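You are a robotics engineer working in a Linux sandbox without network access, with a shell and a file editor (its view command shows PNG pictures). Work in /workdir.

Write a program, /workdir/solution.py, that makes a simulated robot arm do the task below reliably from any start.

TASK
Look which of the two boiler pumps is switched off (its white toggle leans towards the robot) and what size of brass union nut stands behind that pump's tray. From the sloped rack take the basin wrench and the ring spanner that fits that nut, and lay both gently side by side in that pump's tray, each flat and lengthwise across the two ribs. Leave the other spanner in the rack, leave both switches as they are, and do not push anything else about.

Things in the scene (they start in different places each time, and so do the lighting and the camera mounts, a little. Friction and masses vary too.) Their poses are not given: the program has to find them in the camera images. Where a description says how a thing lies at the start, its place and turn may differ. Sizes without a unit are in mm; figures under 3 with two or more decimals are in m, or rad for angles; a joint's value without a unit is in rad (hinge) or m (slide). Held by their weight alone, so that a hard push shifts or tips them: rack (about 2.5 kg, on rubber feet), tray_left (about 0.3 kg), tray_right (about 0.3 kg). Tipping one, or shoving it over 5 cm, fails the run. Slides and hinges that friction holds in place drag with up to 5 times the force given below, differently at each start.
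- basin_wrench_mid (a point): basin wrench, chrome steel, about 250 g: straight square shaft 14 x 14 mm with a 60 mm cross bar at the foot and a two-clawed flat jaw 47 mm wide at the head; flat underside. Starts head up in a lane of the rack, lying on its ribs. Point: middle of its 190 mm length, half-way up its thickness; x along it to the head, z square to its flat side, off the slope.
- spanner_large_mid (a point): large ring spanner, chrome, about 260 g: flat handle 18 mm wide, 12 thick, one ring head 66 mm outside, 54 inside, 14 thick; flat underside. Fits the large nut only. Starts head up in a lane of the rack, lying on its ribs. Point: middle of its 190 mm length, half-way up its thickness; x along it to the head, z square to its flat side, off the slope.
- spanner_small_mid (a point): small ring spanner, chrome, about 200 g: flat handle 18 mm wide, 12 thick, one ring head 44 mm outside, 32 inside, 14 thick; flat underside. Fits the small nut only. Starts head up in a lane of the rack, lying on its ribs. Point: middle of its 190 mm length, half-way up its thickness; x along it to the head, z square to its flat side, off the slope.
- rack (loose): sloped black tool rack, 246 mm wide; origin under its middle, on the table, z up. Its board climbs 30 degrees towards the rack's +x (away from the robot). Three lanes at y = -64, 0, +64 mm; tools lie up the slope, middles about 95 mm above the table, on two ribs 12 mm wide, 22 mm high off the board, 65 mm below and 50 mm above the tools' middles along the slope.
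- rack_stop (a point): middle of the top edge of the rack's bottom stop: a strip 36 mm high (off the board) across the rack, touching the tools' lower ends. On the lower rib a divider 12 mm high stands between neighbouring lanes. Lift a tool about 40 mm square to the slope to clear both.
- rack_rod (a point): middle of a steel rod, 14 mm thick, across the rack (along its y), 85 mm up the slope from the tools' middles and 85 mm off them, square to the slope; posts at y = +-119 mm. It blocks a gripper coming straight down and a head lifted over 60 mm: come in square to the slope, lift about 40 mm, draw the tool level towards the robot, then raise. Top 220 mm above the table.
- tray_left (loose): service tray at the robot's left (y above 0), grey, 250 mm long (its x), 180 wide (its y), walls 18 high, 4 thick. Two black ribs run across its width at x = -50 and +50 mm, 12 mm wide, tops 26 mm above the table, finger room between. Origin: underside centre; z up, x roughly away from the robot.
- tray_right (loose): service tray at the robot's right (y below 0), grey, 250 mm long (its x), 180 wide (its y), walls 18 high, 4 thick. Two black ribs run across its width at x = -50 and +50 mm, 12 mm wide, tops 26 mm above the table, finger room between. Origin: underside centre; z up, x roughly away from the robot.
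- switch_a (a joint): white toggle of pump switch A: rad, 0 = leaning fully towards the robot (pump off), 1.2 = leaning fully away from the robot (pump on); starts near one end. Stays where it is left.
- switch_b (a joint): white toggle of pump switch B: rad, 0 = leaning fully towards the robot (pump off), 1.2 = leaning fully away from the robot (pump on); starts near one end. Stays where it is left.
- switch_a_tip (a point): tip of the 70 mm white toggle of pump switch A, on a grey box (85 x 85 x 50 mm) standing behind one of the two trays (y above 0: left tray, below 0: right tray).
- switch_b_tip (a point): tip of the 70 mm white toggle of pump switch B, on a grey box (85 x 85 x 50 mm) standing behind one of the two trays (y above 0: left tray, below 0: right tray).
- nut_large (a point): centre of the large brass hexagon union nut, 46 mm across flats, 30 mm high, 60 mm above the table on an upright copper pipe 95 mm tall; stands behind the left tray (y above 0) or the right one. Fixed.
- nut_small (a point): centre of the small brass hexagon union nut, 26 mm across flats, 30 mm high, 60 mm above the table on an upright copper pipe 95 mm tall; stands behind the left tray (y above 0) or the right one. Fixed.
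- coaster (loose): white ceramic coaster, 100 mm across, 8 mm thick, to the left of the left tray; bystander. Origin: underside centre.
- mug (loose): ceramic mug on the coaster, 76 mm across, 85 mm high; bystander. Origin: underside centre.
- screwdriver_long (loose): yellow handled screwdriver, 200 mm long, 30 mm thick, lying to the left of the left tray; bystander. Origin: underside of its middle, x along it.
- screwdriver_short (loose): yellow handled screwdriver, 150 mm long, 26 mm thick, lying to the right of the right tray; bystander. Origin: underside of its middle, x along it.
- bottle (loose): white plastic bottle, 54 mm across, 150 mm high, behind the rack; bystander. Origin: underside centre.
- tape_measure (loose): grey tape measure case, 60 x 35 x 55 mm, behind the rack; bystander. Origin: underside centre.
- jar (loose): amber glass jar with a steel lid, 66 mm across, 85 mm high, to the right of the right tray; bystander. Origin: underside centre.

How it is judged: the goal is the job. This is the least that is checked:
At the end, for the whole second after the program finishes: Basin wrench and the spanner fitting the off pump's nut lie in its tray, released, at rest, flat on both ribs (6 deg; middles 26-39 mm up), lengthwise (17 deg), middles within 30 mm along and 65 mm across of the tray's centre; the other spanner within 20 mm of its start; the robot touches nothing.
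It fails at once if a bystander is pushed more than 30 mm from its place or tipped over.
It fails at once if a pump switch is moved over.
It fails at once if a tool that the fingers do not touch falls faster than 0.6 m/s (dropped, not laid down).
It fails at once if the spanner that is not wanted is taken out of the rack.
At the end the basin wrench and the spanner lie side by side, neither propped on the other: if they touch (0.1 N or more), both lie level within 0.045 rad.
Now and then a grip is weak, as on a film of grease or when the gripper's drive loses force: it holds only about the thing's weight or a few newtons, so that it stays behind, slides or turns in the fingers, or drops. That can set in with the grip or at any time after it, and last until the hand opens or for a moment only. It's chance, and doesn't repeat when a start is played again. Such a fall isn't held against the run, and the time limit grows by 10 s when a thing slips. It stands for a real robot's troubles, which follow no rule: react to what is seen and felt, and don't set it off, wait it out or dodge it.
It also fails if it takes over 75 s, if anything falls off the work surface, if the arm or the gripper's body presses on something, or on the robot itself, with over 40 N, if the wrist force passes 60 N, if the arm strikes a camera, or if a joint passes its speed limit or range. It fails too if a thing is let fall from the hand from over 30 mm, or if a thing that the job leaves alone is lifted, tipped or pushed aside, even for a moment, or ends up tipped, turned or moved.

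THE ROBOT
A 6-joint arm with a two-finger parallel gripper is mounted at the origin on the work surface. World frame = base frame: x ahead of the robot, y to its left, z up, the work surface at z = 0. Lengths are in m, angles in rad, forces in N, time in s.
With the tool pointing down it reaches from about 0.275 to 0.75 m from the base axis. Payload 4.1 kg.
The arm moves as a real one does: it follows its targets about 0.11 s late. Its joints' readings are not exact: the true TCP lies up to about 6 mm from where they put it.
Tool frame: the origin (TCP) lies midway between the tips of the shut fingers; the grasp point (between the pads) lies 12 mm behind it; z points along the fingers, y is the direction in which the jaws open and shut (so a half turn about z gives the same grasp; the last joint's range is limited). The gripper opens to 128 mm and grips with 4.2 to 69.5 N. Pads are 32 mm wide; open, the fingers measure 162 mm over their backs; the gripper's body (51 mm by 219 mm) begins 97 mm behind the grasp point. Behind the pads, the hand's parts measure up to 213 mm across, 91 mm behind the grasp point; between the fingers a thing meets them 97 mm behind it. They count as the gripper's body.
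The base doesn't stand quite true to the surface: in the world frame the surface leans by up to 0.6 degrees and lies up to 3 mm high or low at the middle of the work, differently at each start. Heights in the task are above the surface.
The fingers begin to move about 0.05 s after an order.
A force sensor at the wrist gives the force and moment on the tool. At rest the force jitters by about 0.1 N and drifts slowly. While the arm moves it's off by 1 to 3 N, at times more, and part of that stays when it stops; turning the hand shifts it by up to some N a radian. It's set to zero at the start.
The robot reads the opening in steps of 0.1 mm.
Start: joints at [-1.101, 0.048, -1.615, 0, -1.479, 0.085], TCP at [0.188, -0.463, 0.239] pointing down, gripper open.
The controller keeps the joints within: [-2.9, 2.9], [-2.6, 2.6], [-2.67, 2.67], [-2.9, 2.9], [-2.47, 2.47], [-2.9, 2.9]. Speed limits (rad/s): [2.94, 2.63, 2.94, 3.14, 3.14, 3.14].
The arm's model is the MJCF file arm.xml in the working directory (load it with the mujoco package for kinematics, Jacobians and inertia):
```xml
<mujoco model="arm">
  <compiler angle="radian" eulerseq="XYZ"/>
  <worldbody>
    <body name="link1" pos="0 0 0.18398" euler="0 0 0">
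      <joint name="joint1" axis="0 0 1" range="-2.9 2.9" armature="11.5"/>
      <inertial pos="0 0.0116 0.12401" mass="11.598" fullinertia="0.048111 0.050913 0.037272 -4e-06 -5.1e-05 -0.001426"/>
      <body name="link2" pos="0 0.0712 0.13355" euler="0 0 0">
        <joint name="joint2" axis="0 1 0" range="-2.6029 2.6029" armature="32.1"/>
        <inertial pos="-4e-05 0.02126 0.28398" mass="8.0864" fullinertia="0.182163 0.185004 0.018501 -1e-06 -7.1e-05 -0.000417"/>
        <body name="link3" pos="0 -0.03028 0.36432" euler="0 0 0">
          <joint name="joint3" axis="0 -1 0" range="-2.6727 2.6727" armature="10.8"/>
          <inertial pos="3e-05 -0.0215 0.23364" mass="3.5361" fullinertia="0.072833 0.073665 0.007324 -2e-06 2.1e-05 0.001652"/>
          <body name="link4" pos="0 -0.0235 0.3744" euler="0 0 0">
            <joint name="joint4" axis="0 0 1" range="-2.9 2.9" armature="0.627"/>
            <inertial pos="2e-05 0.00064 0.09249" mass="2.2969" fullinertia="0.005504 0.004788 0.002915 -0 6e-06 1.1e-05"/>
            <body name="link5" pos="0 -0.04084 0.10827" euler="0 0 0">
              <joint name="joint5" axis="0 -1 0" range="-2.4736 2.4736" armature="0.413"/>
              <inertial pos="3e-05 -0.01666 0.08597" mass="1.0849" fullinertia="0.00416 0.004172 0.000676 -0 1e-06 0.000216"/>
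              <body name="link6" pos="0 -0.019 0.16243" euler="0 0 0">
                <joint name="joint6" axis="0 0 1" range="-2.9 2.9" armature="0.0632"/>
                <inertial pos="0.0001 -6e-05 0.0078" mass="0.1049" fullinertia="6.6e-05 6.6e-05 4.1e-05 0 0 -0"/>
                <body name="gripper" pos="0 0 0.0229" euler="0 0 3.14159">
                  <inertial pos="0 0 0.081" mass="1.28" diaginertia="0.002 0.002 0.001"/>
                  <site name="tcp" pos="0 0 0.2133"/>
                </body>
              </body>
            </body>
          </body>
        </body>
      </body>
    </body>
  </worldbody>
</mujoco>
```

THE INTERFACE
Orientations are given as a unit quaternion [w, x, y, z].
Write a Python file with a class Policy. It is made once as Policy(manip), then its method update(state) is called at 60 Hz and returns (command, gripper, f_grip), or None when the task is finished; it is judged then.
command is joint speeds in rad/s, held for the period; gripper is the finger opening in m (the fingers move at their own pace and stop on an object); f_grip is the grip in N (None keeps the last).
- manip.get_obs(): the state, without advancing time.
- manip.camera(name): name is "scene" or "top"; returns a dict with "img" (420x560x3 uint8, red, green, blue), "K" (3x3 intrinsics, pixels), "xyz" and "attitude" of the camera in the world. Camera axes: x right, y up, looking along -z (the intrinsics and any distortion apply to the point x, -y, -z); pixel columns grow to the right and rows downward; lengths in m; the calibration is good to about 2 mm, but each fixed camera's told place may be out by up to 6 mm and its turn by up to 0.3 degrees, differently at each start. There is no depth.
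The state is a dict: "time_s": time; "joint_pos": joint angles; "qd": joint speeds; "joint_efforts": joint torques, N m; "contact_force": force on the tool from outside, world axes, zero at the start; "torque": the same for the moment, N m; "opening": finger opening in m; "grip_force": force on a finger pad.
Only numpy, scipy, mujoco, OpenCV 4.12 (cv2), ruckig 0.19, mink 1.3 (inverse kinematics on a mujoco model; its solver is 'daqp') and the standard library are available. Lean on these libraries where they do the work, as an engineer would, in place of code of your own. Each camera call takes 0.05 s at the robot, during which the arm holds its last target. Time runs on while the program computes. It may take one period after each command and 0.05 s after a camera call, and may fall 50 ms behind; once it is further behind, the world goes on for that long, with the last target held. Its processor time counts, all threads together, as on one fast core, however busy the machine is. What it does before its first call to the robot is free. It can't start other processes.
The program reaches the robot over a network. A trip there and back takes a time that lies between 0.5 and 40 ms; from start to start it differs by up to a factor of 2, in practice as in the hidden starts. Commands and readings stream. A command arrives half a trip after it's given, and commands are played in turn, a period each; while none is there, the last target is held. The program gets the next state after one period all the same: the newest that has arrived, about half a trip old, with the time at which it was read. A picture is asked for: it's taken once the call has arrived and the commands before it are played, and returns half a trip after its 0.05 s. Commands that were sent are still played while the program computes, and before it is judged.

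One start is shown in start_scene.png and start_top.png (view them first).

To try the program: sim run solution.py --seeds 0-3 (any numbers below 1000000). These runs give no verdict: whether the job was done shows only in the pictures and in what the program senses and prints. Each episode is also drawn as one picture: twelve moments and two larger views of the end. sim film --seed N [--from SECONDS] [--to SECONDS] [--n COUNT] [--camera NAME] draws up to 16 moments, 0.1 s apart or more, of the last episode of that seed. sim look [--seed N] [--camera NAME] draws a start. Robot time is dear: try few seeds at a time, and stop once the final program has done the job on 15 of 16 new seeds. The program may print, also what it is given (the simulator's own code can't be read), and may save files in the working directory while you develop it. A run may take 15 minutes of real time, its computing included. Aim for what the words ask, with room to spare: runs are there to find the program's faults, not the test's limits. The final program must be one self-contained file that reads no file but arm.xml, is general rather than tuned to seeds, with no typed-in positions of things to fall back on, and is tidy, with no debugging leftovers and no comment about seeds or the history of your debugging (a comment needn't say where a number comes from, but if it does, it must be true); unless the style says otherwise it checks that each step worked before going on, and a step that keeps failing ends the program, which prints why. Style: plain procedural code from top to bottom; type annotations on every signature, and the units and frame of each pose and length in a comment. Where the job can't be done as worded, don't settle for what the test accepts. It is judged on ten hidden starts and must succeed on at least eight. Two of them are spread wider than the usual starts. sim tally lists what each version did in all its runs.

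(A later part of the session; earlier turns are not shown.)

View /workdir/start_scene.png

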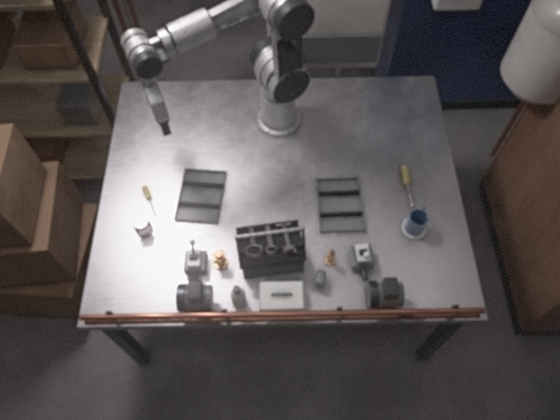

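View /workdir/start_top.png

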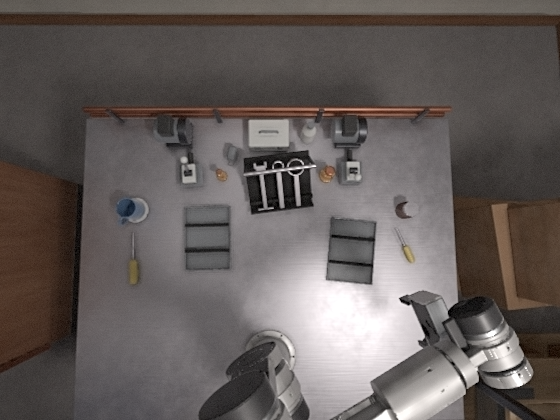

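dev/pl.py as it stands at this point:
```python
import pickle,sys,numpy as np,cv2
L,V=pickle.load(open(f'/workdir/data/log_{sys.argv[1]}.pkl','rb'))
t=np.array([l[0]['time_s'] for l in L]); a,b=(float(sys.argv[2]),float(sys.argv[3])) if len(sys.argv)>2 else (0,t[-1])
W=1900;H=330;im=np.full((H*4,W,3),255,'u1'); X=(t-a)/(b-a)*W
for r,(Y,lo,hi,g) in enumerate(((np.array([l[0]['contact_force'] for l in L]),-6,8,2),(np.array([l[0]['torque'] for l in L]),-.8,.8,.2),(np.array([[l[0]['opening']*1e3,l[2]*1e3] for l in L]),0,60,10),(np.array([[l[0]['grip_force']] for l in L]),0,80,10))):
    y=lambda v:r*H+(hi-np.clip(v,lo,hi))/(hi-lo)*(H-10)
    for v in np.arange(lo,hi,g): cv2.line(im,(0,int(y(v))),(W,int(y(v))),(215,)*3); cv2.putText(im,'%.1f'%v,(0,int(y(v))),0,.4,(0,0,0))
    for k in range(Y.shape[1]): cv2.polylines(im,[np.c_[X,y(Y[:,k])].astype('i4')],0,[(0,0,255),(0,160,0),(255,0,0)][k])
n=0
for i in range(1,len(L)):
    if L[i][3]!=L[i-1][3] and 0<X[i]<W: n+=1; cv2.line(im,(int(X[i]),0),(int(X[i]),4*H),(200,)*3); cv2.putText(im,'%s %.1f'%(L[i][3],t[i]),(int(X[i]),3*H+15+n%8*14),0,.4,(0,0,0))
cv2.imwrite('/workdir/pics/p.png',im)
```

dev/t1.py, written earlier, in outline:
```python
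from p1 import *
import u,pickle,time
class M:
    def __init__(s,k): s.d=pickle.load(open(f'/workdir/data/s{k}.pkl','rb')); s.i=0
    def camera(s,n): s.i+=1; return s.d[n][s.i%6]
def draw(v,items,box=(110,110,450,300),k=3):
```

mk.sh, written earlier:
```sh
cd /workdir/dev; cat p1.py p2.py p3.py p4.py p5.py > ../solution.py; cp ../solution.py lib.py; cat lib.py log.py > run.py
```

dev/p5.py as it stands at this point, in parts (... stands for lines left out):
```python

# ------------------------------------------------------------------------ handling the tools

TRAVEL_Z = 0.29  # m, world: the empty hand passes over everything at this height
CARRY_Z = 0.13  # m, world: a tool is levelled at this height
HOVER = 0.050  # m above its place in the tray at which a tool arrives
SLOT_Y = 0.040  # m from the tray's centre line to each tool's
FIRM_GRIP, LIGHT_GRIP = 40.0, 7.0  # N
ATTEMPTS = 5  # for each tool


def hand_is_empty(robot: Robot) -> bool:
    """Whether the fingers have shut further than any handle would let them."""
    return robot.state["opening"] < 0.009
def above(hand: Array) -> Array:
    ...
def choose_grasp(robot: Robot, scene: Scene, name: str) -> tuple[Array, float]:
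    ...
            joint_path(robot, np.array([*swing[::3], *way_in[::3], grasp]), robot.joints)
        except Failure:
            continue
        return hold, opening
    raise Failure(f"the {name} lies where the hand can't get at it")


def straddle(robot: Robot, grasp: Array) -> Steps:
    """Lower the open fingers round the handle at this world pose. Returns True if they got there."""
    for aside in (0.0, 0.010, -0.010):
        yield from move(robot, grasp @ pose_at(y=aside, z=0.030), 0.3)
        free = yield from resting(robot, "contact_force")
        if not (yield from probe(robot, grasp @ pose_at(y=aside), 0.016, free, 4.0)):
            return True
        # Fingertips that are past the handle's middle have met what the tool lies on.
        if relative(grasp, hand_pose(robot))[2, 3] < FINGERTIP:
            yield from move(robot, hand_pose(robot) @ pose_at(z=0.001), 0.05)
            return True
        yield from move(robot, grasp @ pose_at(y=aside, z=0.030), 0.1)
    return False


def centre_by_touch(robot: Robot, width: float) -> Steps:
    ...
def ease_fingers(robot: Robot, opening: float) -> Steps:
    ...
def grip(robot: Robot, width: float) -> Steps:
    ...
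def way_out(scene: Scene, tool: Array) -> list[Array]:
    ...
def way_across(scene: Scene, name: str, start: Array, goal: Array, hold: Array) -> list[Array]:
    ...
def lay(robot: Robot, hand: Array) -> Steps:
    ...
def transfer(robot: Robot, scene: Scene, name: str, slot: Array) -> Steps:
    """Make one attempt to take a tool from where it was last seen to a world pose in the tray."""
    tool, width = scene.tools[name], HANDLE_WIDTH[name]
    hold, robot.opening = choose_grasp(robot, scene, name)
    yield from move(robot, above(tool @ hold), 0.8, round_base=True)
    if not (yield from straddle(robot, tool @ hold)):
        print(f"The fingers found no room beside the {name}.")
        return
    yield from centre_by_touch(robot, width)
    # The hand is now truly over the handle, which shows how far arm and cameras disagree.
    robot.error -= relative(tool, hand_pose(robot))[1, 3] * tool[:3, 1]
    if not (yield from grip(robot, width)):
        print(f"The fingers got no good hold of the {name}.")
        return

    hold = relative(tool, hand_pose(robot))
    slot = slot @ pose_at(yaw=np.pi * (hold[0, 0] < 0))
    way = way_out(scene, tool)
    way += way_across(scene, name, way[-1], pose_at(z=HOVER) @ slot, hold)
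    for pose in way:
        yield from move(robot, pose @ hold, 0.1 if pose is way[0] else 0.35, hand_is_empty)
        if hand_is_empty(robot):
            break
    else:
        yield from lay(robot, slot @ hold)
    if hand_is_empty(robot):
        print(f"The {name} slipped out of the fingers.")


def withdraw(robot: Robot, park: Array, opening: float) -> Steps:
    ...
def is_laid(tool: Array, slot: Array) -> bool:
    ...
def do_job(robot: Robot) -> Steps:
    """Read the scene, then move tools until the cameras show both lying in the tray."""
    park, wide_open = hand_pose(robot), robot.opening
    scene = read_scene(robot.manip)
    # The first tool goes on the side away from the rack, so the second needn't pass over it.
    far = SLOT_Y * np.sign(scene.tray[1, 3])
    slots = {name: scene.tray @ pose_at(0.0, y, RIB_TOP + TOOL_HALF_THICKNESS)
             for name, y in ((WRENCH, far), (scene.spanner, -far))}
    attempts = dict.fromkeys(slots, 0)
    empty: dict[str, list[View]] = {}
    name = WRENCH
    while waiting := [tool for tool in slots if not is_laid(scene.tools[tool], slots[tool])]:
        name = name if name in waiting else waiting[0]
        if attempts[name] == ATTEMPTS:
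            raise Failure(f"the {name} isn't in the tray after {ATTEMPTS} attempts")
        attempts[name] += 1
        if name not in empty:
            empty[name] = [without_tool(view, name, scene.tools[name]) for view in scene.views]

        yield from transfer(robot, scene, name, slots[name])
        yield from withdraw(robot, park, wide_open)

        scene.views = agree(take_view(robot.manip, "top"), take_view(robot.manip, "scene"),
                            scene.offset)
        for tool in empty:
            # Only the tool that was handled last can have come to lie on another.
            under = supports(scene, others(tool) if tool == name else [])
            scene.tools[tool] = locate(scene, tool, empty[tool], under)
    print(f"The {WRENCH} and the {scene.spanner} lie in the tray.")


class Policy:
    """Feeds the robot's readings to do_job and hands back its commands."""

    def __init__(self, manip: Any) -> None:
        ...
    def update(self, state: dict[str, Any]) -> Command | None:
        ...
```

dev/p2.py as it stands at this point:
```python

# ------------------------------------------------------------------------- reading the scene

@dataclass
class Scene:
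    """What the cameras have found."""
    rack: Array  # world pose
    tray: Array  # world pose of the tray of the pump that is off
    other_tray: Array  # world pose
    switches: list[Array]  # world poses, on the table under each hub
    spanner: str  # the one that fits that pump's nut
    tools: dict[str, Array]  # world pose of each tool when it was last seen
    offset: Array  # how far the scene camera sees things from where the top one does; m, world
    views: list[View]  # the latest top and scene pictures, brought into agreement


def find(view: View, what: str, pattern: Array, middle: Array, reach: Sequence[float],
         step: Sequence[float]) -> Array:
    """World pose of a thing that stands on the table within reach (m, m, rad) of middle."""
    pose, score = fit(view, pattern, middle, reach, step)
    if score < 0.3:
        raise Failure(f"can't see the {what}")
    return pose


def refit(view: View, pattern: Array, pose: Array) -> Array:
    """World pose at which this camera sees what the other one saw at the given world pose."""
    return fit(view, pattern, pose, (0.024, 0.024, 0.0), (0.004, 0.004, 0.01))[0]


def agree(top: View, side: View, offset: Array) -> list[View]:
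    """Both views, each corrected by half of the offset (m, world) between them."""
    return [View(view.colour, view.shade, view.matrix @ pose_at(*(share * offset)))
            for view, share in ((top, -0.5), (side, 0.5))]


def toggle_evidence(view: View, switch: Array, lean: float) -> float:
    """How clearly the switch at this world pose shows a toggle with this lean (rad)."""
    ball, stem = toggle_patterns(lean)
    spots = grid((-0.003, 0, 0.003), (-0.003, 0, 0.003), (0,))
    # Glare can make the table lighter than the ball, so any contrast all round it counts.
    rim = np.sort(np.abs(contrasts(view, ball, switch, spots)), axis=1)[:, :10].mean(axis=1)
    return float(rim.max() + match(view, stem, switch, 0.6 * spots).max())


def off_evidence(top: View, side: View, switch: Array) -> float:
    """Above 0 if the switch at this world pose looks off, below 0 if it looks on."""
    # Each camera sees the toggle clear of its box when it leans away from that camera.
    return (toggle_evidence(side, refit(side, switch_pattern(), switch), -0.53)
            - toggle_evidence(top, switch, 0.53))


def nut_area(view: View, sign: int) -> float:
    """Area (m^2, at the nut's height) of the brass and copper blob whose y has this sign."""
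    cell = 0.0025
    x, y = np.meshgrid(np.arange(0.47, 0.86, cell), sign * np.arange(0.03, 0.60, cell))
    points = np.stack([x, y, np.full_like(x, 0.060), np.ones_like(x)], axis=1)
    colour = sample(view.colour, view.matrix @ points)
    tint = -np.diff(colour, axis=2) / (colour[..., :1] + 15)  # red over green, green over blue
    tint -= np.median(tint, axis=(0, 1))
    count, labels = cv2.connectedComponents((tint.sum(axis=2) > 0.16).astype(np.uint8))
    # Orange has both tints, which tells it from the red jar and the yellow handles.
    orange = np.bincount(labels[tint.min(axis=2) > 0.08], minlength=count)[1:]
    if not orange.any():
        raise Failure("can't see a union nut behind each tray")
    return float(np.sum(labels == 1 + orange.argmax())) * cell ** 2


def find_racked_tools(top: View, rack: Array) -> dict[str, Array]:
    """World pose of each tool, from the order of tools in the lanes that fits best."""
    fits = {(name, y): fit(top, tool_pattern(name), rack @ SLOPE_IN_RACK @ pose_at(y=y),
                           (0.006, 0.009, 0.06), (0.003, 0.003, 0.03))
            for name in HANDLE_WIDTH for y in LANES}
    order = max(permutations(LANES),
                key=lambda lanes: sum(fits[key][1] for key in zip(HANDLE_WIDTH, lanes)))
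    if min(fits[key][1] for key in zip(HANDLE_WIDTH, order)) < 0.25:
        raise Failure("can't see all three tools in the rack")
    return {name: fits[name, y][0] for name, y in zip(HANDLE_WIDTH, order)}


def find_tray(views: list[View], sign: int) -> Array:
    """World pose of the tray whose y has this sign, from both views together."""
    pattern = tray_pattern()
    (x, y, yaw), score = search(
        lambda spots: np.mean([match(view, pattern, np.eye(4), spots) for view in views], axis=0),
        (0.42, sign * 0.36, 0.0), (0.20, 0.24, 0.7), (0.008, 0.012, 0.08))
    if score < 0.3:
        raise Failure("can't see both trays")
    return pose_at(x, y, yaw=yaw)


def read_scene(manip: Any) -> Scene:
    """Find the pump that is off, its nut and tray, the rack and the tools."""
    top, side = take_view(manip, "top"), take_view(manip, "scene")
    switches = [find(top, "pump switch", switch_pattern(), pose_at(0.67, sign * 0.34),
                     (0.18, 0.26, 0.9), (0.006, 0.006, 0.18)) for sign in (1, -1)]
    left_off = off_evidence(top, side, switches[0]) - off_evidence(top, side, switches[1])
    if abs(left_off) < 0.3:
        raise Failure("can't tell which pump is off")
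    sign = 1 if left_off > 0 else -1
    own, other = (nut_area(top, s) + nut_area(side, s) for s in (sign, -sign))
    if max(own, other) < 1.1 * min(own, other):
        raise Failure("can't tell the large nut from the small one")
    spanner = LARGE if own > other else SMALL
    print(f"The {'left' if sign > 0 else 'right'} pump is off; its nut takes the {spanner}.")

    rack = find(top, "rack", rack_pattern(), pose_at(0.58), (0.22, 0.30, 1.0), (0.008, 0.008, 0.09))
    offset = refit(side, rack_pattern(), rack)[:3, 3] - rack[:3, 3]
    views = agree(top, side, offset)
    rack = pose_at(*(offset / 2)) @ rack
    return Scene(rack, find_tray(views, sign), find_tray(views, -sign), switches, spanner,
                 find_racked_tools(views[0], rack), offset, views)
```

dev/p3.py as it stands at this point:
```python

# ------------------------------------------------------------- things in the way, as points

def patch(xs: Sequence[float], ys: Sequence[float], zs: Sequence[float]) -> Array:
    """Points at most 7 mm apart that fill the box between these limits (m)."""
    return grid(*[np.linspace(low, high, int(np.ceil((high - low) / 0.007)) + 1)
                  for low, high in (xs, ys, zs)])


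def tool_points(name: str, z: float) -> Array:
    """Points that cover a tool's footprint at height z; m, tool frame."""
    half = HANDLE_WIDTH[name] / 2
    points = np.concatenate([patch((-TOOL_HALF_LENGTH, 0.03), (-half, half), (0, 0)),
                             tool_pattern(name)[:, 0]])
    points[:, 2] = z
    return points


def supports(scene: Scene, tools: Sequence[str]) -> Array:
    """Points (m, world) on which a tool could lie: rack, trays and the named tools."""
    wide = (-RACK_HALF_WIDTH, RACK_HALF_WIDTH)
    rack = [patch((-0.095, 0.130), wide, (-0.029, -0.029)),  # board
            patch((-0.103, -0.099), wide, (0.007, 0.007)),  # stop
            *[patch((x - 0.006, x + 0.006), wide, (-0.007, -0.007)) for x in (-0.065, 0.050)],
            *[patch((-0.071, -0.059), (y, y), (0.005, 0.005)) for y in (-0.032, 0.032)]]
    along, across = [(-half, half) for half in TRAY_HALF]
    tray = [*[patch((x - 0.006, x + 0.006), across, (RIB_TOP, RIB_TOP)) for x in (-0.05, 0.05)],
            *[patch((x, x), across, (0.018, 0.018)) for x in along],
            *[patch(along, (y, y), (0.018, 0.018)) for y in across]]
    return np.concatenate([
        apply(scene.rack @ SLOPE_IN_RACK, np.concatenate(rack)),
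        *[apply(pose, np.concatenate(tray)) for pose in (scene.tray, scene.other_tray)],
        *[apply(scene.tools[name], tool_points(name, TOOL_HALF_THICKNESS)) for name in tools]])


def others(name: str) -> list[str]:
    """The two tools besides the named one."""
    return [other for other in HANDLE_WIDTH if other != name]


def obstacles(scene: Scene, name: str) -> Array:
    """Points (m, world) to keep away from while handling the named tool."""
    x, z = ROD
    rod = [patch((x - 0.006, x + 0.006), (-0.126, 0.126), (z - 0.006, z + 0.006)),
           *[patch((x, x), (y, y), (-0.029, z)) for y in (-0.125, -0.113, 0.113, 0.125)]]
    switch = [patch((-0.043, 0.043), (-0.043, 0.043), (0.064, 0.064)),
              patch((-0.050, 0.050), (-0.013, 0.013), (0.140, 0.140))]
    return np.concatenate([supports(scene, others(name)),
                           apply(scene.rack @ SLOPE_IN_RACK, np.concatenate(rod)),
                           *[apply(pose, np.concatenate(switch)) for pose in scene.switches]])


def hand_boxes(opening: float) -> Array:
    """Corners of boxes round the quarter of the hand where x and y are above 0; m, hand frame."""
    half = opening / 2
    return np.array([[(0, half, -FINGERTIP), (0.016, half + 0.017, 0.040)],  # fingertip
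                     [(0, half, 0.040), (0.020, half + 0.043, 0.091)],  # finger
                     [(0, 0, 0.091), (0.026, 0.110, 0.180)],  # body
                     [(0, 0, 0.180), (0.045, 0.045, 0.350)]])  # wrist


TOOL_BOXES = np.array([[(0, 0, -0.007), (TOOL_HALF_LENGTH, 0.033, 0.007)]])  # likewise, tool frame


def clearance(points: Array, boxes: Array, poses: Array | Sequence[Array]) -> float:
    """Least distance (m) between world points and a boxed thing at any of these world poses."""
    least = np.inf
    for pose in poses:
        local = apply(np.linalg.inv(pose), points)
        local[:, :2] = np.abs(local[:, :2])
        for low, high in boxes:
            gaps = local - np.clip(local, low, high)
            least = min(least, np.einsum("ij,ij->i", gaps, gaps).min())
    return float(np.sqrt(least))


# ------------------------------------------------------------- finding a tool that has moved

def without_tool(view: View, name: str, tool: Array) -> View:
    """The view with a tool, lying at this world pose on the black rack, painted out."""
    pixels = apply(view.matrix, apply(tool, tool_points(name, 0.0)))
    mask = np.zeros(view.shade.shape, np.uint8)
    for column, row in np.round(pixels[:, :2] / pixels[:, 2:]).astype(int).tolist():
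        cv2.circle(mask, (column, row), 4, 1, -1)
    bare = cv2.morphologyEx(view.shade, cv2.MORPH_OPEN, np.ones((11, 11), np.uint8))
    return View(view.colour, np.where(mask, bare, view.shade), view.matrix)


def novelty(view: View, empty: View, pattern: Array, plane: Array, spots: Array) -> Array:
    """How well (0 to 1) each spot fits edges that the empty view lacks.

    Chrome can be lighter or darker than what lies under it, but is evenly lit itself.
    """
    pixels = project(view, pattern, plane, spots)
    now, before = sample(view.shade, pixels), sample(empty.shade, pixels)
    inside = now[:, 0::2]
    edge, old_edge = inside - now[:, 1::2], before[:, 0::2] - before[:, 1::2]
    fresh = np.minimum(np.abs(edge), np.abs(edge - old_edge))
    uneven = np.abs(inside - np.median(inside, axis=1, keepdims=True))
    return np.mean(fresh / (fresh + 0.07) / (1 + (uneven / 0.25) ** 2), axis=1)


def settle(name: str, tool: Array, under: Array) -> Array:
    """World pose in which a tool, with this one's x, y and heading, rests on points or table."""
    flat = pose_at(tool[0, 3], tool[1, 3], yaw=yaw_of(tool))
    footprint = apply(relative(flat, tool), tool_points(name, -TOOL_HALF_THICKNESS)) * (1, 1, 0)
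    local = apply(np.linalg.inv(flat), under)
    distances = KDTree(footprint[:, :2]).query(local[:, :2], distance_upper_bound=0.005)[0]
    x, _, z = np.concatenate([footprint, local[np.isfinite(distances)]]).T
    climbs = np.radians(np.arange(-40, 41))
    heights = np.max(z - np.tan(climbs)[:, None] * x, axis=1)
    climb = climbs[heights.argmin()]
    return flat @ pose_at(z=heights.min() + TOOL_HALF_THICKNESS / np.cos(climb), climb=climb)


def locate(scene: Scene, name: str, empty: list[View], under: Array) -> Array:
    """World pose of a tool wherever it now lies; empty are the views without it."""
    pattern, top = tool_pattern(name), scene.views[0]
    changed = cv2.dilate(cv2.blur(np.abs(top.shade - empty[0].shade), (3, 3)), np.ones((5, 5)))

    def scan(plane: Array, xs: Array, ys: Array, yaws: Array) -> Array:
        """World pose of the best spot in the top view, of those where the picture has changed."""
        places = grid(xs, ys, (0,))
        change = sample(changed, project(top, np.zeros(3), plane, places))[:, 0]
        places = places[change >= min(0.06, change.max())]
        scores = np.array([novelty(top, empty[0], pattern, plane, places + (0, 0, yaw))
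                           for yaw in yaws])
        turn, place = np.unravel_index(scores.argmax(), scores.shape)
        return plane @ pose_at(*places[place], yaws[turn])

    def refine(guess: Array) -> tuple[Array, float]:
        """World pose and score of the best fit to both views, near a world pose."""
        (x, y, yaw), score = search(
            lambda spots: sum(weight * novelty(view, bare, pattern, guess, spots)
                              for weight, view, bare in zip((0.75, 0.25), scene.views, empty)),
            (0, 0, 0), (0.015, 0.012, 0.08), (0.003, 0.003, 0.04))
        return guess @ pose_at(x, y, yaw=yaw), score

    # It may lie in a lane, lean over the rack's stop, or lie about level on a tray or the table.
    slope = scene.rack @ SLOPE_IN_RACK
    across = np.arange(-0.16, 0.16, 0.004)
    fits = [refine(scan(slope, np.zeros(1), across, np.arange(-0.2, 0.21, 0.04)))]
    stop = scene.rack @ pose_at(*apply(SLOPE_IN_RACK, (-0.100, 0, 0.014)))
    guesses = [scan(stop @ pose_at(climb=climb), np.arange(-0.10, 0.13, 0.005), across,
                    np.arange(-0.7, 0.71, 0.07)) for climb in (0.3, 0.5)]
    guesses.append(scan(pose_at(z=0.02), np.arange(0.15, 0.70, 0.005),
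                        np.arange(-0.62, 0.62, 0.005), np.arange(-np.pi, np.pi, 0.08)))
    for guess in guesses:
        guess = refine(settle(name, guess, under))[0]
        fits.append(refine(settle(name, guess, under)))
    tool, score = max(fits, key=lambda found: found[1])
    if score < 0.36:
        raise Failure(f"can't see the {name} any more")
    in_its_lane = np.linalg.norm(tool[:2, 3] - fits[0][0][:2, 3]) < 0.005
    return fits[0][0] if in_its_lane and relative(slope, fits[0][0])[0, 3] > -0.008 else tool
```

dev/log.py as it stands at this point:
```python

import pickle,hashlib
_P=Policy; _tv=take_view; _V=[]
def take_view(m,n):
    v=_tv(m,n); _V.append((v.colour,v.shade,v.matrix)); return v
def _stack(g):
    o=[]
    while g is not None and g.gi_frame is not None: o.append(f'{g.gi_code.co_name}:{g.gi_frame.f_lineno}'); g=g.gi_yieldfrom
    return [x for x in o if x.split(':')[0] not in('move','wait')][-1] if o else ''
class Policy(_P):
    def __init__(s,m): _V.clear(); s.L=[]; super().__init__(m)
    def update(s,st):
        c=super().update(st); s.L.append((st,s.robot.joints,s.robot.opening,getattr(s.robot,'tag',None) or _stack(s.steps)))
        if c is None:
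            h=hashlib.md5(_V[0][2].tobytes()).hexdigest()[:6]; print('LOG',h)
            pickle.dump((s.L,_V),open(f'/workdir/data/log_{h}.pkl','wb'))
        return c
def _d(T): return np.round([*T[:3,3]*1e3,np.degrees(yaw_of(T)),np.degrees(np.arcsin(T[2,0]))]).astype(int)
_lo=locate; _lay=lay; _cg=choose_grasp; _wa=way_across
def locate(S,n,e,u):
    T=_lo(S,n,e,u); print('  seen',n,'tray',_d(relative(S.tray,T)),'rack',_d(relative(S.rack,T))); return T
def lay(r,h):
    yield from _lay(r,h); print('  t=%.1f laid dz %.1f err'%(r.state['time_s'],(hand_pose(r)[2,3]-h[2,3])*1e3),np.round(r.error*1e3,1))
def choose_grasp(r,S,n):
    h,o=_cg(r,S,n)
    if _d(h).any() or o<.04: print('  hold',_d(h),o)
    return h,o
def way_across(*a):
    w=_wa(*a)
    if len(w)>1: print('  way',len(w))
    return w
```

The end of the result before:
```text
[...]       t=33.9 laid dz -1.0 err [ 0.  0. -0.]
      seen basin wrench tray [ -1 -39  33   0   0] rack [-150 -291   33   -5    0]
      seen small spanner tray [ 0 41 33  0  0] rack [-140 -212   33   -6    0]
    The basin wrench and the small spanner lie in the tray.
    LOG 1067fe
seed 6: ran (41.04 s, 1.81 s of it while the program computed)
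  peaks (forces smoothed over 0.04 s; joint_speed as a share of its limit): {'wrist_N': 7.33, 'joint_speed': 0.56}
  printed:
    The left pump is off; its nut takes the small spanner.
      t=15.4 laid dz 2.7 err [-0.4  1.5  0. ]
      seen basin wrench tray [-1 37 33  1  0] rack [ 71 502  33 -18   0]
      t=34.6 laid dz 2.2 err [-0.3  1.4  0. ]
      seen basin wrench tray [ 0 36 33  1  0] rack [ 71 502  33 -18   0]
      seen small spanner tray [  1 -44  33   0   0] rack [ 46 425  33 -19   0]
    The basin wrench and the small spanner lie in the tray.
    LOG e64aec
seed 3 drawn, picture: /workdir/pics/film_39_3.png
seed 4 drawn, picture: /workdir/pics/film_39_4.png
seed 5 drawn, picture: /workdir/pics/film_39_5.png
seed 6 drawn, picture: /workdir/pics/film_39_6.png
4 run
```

```bash
cd /workdir/dev; python pl.py 5c8050 4 21
```

View /workdir/pics/p.png

View /workdir/pics/film_39_3.png

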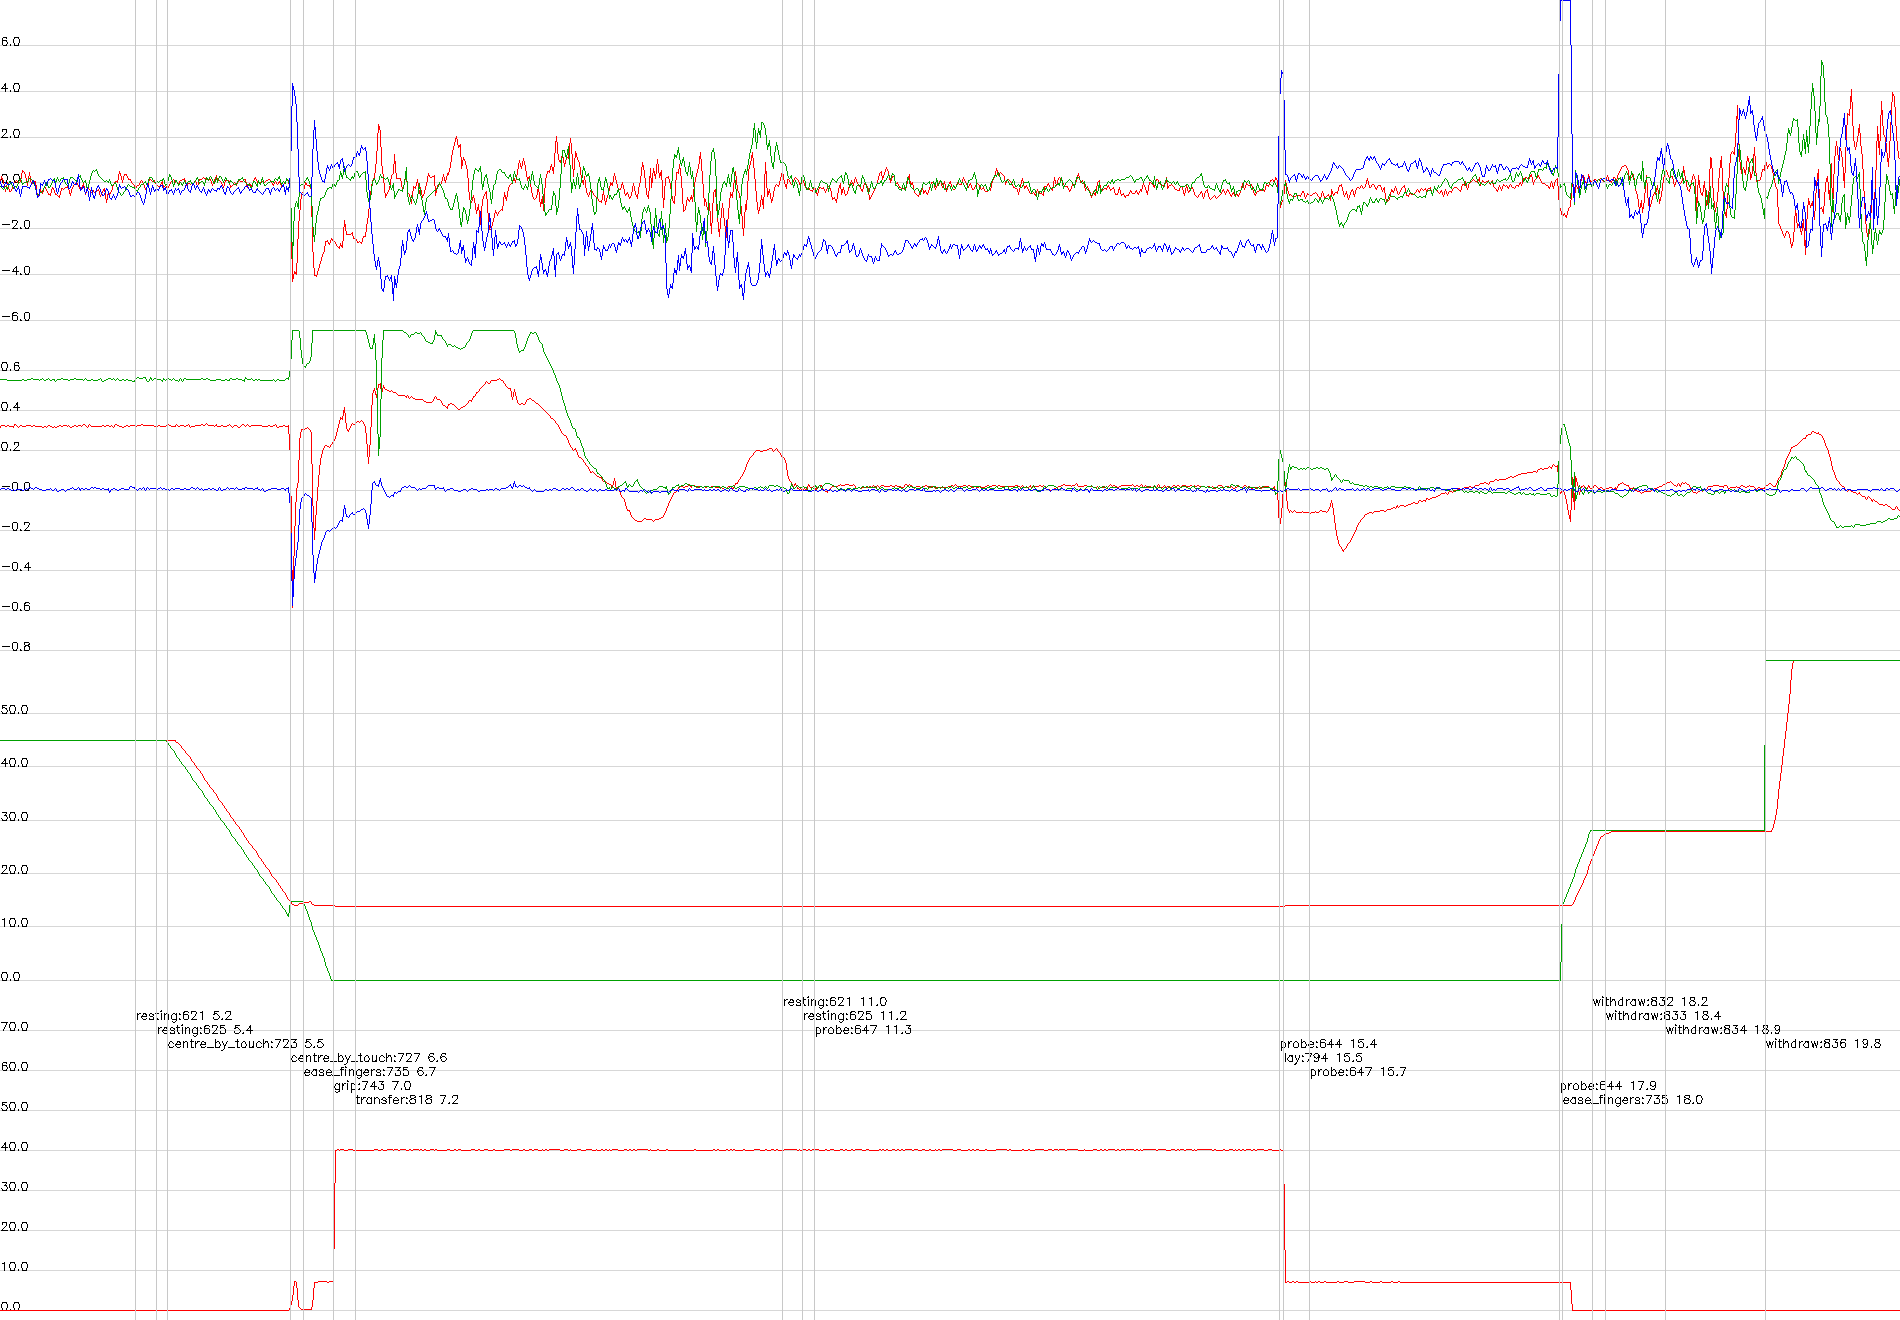

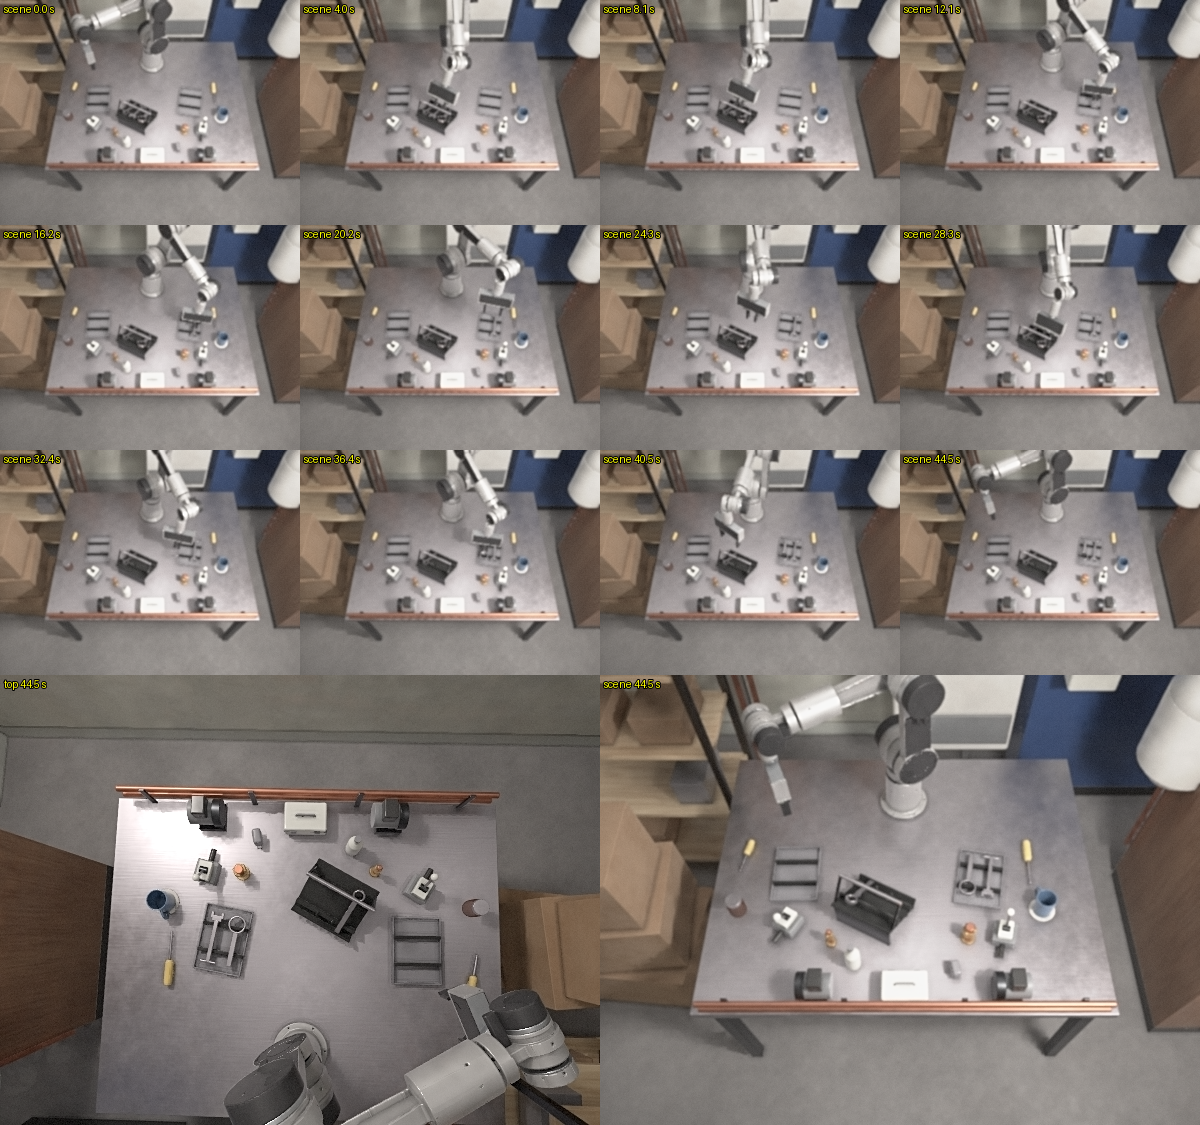

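```bash
cd /workdir/dev; sed -i 's/LIGHT_GRIP = 40.0, 7.0/LIGHT_GRIP = 50.0, 10.0/' p5.py; sh mk.sh
cat > t6.py <<'E'
from lib import *
from t1 import f
import sys
rg=np.random.default_rng(0); cfg=mink.Configuration(mujoco.MjModel.from_xml_path('arm.xml')); q0=np.array([-1.101,.048,-1.615,0,-1.479,.085])
n=bad=0
def go(r,g,pts,rb=False):
    P=path_between(hand_pose(r),g,rb); p=joint_path(r,P,r.joints); r.joints=p(1.); return clearance(pts,hand_boxes(r.opening),P[:-1])
while n<150:
    R=pose_at(rg.uniform(.47,.69),rg.uniform(-.16,.16),yaw=rg.uniform(-.72,.72))
    T=[pose_at(rg.uniform(.31,.54),s*rg.uniform(.19,.5),yaw=rg.uniform(-.32,.32)) for s in rg.permutation([1,-1])]
    if min(clearance(apply(t,patch((-.125,.125),(-.09,.09),(0,0))),np.array([[(0,0,-1),(.115,.123,1)]]),[R@pose_at(.02)]) for t in T)<.008: continue
    n+=1; S=Scene(R,T[0],T[1],[],LARGE,{k:R@SLOPE_IN_RACK@pose_at(y=y) for k,y in zip(HANDLE_WIDTH,rg.permutation(LANES))},None,None)
    r=Robot(None,cfg,{},q0,.128,5,np.zeros(3)); park=hand_pose(r); far=.04*np.sign(T[0][1,3])
    try:
        for k,y in((WRENCH,far),(LARGE,-far)):
            slot=S.tray@pose_at(0,y,.033); t=S.tools[k]; pts=obstacles(S,k); st='in'
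            h,r.opening=choose_grasp(r,S,k); c=[go(r,above(t@h),pts,1),go(r,t@h@pose_at(z=.03),pts),go(r,t@h,pts)]; r.opening=.018; st='out'
            w=way_out(S,t); w+=way_across(S,k,w[-1],pose_at(z=HOVER)@slot,h)
            c+=[go(r,p@h,pts) for p in w+[slot]]; r.opening=.032; c.append(go(r,above(hand_pose(r)),pts)); r.opening=.128; c.append(go(r,park,pts,1)); S.tools[k]=slot
            if min(c)<.008: print('tight',k,f(R),f(relative(R,S.tray)),np.round(np.array(c)*1e3))
    except Failure as e: bad+=1; print(st,k,f(R),f(relative(R,S.tray)),e)
print(bad,n)
E
python t6.py
cat > inj.py <<'E'

_tr=transfer; _wo=way_out; _I={}
def way_out(S,t):
    _I['n']=_I.get('n',0)+1
    if _I['name'] not in _I:
        _I[_I['name']]=1; _I['k']=int(60*np.random.default_rng(int(t[0,3]*1e6)).uniform(.3,3.6))
    return _wo(S,t)
def transfer(r,S,n,slot):
    _I['name']=n; _I['k']=None
    for c in _tr(r,S,n,slot):
        if _I['k'] is not None:
            _I['k']-=1
            if _I['k']==0: print('  INJECT t=%.1f'%r.state['time_s'],_d(relative(S.rack,hand_pose(r))))
            if -12<_I['k']<=0: c=(c[0],.024,c[2])
        yield c
_rs=read_scene
def read_scene(m): _I.clear(); return _rs(m)
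E
cat run.py inj.py > runi.py; cd ..; sim run dev/runi.py --seeds 7-11; sim tally | tail -3
```

```text
out large spanner [508. 104.  15.] [ 90. 267. -25.] there is no room to bring the large spanner to the tray
out large spanner [ 568. -142.  -15.] [  14. -238.    0.] there is no room to bring the large spanner to the tray
2 150
seed 7: ran (48.49 s, 3.88 s of it while the program computed)
  peaks (forces smoothed over 0.04 s; joint_speed as a share of its limit): {'wrist_N': 17.23, 'joint_speed': 0.56}
  printed:
    The left pump is off; its nut takes the large spanner.
      INJECT t=7.8 [ -1   0 122   0  30]
    The basin wrench slipped out of the fingers.
      seen basin wrench tray [  49 -301   94  -24   30] rack [-1  2 94 -2 30]
      t=26.7 laid dz 2.8 err [0.5 2.1 0. ]
      seen basin wrench tray [ 0 42 33  0  0] rack [-174  302   33   22    0]
      way 2
      INJECT t=41.3 [-150  226  130   22    0]
    The large spanner slipped out of the fingers.
      seen basin wrench tray [ 0 42 33  0  0] rack [-174  303   33   22    0]
      seen large spanner tray [ -8 -41  33  -3   0] rack [-151  222   33   19    0]
    The basin wrench and the large spanner lie in the tray.
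    LOG 8e6abc
seed 8: ran (51.08 s, 5.18 s of it while the program computed)
  peaks (forces smoothed over 0.04 s; joint_speed as a share of its limit): {'wrist_N': 17.86, 'joint_speed': 0.56}
  printed:
    The right pump is off; its nut takes the small spanner.
      way 2
      INJECT t=8.7 [-70  64 135   1  30]
    The basin wrench slipped out of the fingers.
      seen basin wrench tray [ 55 312  62   3  12] rack [-75  63  62   2  12]
      way 2
      t=30.6 laid dz -2.0 err [-0.1 -1.   0. ]
      seen basin wrench tray [ -3 -40  33   0   0] rack [-139 -287   33   -1    0]
      INJECT t=44.6 [-135 -208   81   -1    0]
      t=45.0 laid dz 48.7 err [ 0.  -0.1  0. ]
    The small spanner slipped out of the fingers.
      seen basin wrench tray [ -3 -40  33   0   0] rack [-140 -287   33   -1    0]
      seen small spanner tray [ 4 40 33  3  0] rack [-130 -207   33    2    0]
    The basin wrench and the small spanner lie in the tray.
    LOG db4609
seed 9: ran (69.34 s, 8.81 s of it while the program computed)
  peaks (forces smoothed over 0.04 s; joint_speed as a share of its limit): {'wrist_N': 15.11, 'joint_speed': 0.56}
  printed:
    The right pump is off; its nut takes the small spanner.
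      INJECT t=9.6 [-150   63  130    0    0]
    The basin wrench slipped out of the fingers.
      seen basin wrench tray [-37 312  37  20  19] rack [-153   66   37   -2   19]
      t=29.4 laid dz 0.4 err [-1.1  7.8  0. ]
      seen basin wrench tray [ -1 -40  33   0   0] rack [-249 -275   33  -22    0]
      INJECT t=42.3 [-152   -4  129   -1    0]
    The small spanner slipped out of the fingers.
      seen basin wrench tray [ -1 -40  33   0   0] rack [-249 -275   33  -22    0]
      seen small spanner tray [-14 242  37  26  18] rack [-158   -8   37    4   18]
      t=62.1 laid dz 0.4 err [-1.4  8.5  0. ]
      seen basin wrench tray [ -1 -40  33  -1   0] rack [-249 -275   33  -22    0]
      seen small spanner tray [ 2 40 33  0  0] rack [-218 -202   33  -22    0]
    The basin wrench and the small spanner lie in the tray.
    LOG f10603
seed 10: ran (68.16 s, 4.75 s of it while the program computed)
  peaks (forces smoothed over 0.04 s; joint_speed as a share of its limit): {'wrist_N': 14.8, 'joint_speed': 0.56}
  printed:
    The left pump is off; its nut takes the large spanner.
      INJECT t=9.7 [-159  -11  124    5    0]
    The basin wrench slipped out of the fingers.
      seen basin wrench tray [ -89 -310   36  -18   18] rack [-174   24   36    5   18]
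      hold [10  0  0  0  0] 0.045
    The grip is weak; gripping again.
      t=29.7 laid dz 3.1 err [ 1.2  5.2 -0. ]
      seen basin wrench tray [-2 41 33  0  0] rack [-227  382   33   22    0]
      INJECT t=41.5 [  0  65 125   0  30]
    The large spanner slipped out of the fingers.
      seen basin wrench tray [-3 41 33  0  0] rack [-227  382   33   22    0]
      seen large spanner tray [  90 -336   96  -22   30] rack [ 2 68 96  1 30]
      t=61.3 laid dz 2.7 err [ 1.4  5.9 -0. ]
      seen basin wrench tray [-3 41 33  0  0] rack [-227  382   33   22    0]
      seen large spanner tray [ -2 -41  33   1   0] rack [-196  306   33   23    0]
    The basin wrench and the large spanner lie in the tray.
    LOG 4a2f88
seed 11: ran (69.43 s, 8.43 s of it while the program computed)
  peaks (forces smoothed over 0.04 s; joint_speed as a share of its limit): {'wrist_N': 15.07, 'joint_speed': 0.56}
  printed:
    The left pump is off; its nut takes the large spanner.
      INJECT t=7.4 [  2 -63 121   1  30]
    The basin wrench slipped out of the fingers.
      seen basin wrench tray [ 252 -435   93   10   30] rack [ -4 -64  93   1  30]
      t=28.0 laid dz -0.5 err [ 0.   0.7 -0. ]
      seen basin wrench tray [ 1 35 33  0  0] rack [-182  439   33   -8    0]
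      INJECT t=40.6 [  0   0 134   1  30]
    The large spanner slipped out of the fingers.
      seen basin wrench tray [ 1 35 33  0  0] rack [-182  439   33   -8    0]
      seen large spanner tray [ 245 -374   94    9   30] rack [-2 -2 94  1 30]
      t=61.5 laid dz 1.3 err [-0.  -0.3  0. ]
      seen basin wrench tray [ 1 35 33  0  0] rack [-182  439   33   -8    0]
      seen large spanner tray [ -2 -46  33   0   0] rack [-197  360   33   -8    0]
    The basin wrench and the large spanner lie in the tray.
    LOG ebc183
seed 7 drawn, picture: /workdir/pics/film_44_7.png
seed 8 drawn, picture: /workdir/pics/film_44_8.png
seed 9 drawn, picture: /workdir/pics/film_44_9.png
seed 10 drawn, picture: /workdir/pics/film_44_10.png
seed 11 drawn, picture: /workdir/pics/film_44_11.png
5 run
version 5, dev/run.py: 4 runs, on seeds 3-6; peak wrist force 12 N, highest fall 0 mm, largest shift of a thing to be left alone 0 mm
version 6, dev/runi.py: 5 runs, on seeds 7-11; peak wrist force 18 N, highest fall 54 mm, largest shift of a thing to be left alone 2 mm
The program as it stands hasn't run.
```

```bash
cd /workdir/dev; cat > rep.py <<'E'
def rep(f,*p):
    s=open(f).read()
    for a,b in zip(p[::2],p[1::2]):
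        assert a in s,a
        s=s.replace(a,b)
    open(f,'w').write(s)
E
python - <<'E'
from rep import rep
rep('p2.py','''def nut_area(view: View, sign: int) -> float:
    """Area (m^2, at the nut's height) of the brass and copper blob whose y has this sign."""''',
'''def find_nut(view: View, sign: int) -> tuple[Array, float]:
    """World pose of the foot, and apparent area (m^2), of the nut whose y has this sign."""''',
"    return float(np.sum(labels == 1 + orange.argmax())) * cell ** 2\n","    blob = labels == 1 + orange.argmax()\n    return pose_at(x[blob].mean(), y[blob].mean()), float(blob.sum()) * cell ** 2\n",
"    own, other = (nut_area(top, s) + nut_area(side, s) for s in (sign, -sign))\n",
"    nuts = {s: find_nut(top, s) for s in (sign, -sign)}\n    own, other = (area + find_nut(side, s)[1] for s, (_, area) in nuts.items())\n",
"    spanner: str  #","    nuts: list[Array]  # world poses, on the table under each nut\n    spanner: str  #",
"switches, spanner,\n                 find_racked_tools(views[0], rack), offset, views)","switches,\n                 [pose for pose, _ in nuts.values()], spanner, find_racked_tools(views[0], rack),\n                 offset, views)")
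rep('p3.py',"    return np.concatenate([supports(scene, others(name)),","    nut = patch((-0.025, 0.025), (-0.025, 0.025), (0.095, 0.095))\n    return np.concatenate([supports(scene, others(name)),\n                           *[apply(pose, nut) for pose in scene.nuts],",
"(0.026, 0.110, 0.180)","(0.026, 0.110, 0.200)","[(0, 0, 0.180), (0.045","[(0, 0, 0.200), (0.045",
"def settle(",'''def has_changed(before: View, now: View, name: str, tool: Array) -> bool:
    """Whether the outline of a tool at this world pose differs between two of a camera's views."""
    old, new = (contrasts(view, tool_pattern(name), tool, np.zeros((1, 3)))
                for view in (before, now))
    return bool(np.abs(new - old).mean() > 0.08)


def settle(''')
s=open('p5.py').read(); a=s.index('def choose_grasp'); b=s.index('def straddle'); c=s.index('def way_out'); d=s.index('def lay(')
s=s[:a]+s[c:d]+'''def choose_grasp(robot: Robot, scene: Scene, name: str, slot: Array) -> tuple[Array, float]:
    """The hand's pose in the tool frame, and its opening (m), to take a tool to a world pose.

    A square grasp at the middle is best; it is shifted or tilted for room or reach.
    """
    tool, points = scene.tools[name], obstacles(scene, name)
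    near_tool, near_slot = (points[np.linalg.norm(points[:, :2] - pose[:2, 3], axis=1) < 0.18]
                            for pose in (tool, slot))
    choices = []
    for along, tilt, opening in grid((0, -0.012, 0.010, -0.024, -0.036),
                                     (0, -0.2, 0.2, -0.45, 0.45), (0.045, 0.034)):
        hold = pose_at(along, climb=tilt) @ facing_out(tool)
        room_to_take = clearance(near_tool, hand_boxes(opening), [tool @ hold])
        room_to_lay = clearance(near_slot, hand_boxes(0.032)[1:], [slot @ hold])
        merit = (min(room_to_take, 0.008) + 0.5 * min(room_to_lay, 0.018) + 0.3 * opening
                 - 0.08 * abs(along) - 0.008 * abs(tilt))
        choices.append((merit, hold, opening))
    for _, hold, opening in sorted(choices, key=lambda choice: -choice[0]):
        grasp = tool @ hold
        way_in = path_between(above(grasp), grasp @ pose_at(z=0.04))
        if clearance(near_tool, hand_boxes(opening), way_in) < 0.006:
            continue
        swing = path_between(hand_pose(robot), way_in[0], round_base=True)
        carried = np.array([tool, *way_out(scene, tool), slot]) @ hold
        try:
            joint_path(robot, np.concatenate([swing[::3], way_in[::3], carried]), robot.joints)
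        except Failure:
            continue
        return hold, opening
    raise Failure(f"the {name} lies where the hand can't get at it")


'''+s[b:c]+s[d:]
open('p5.py','w').write(s)
rep('p5.py',"def way_out(",'''def facing_out(tool: Array) -> Array:
    """A half turn (tool frame) if the tool at this world pose points at the base, else none."""
    return pose_at(yaw=np.pi * (np.cos(yaw_of(tool) - np.arctan2(tool[1, 3], tool[0, 3])) < -0.5))


def way_out(''',"    slot = slot @ pose_at(yaw=np.pi * (hold[0, 0] < 0))\n","",
"    hold, robot.opening = choose_grasp(robot, scene, name)\n","    slot = slot @ facing_out(tool)\n    hold, robot.opening = choose_grasp(robot, scene, name, slot)\n",
'''        scene.views = agree(take_view(robot.manip, "top"), take_view(robot.manip, "scene"),
                            scene.offset)
        for tool in empty:
            # Only the tool that was handled last can have come to lie on another.
            under = supports(scene, others(tool) if tool == name else [])
            scene.tools[tool] = locate(scene, tool, empty[tool], under)
''',"        look_again(robot.manip, scene, name, empty)\n","wide_open)\n\n        look","wide_open)\n        look")
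open('p3.py','a').write('''
def look_again(manip: Any, scene: Scene, name: str, empty: dict[str, list[View]]) -> None:
    """Update the scene after handling the named tool; empty holds views without each tool."""
    before = scene.views[0]
    scene.views = agree(take_view(manip, "top"), take_view(manip, "scene"), scene.offset)
    for other in empty.keys() - {name}:
        if has_changed(before, scene.views[0], other, scene.tools[other]):
            scene.tools[other] = locate(scene, other, empty[other], supports(scene, []))
    # Only the tool that was handled last can have come to lie on another.
    scene.tools[name] = locate(scene, name, empty[name], supports(scene, others(name)))

''')
rep('log.py','(r,S,n):','(r,S,n,sl):','_cg(r,S,n)','_cg(r,S,n,sl)')
rep('t6.py','[],LARGE','[],[],LARGE','choose_grasp(r,S,k);','choose_grasp(r,S,k,slot); (np.allclose(h,np.eye(4)) or print("hold",h[0,3],round(h[2,0],2),f(relative(R,S.tray))));','n<150','n<260')
E
sh mk.sh; python t6.py; python - <<'E'
import pickle,numpy as np
for h in('6c64eb','1067fe','e64aec','5c8050','ebc183'):
    L,V=pickle.load(open(f'/workdir/data/log_{h}.pkl','rb'))
    for i in range(1,len(L)):
        if L[i][3].startswith('lay') and not L[i-1][3].startswith('lay'):
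            j=next(k for k in range(i,len(L)) if L[k][3].startswith('withdraw'))
            m=lambda a,b,k:np.mean([l[0][k] for l in L[a:b]],0)
            T=m(i-90,i-15,'torque')-m(j+3,j+30,'torque');F=m(i-90,i-15,'contact_force')-m(j+3,j+12,'contact_force'); print(h,round(L[i][0]['opening'],3),F[2].round(2),(T[:2]/-F[2]*1e3).round(1))
E
```

```text
hold -0.036 0.0 [ 90. 267. -25.]
tight large spanner [508. 104.  15.] [ 90. 267. -25.] [161.  32.   7.   7.  30.  51.  99.  26.   0.   0.  42.]
hold 0.0 0.2 [  14. -238.    0.]
hold 0.01 0.0 [ 142. -478.   38.]
0 260
6c64eb 0.014 -3.21 [ 4.5 17. ]
6c64eb 0.018 -1.58 [ 6.8 18.9]
1067fe 0.014 -2.13 [3.9 8.9]
1067fe 0.018 -2.47 [-0.1  7.7]
e64aec 0.014 -3.14 [ 2.2 12.9]
e64aec 0.018 -1.77 [ 0.3 16.2]
5c8050 0.014 -2.95 [3.1 5.7]
5c8050 0.018 -2.76 [2.8 4.2]
```

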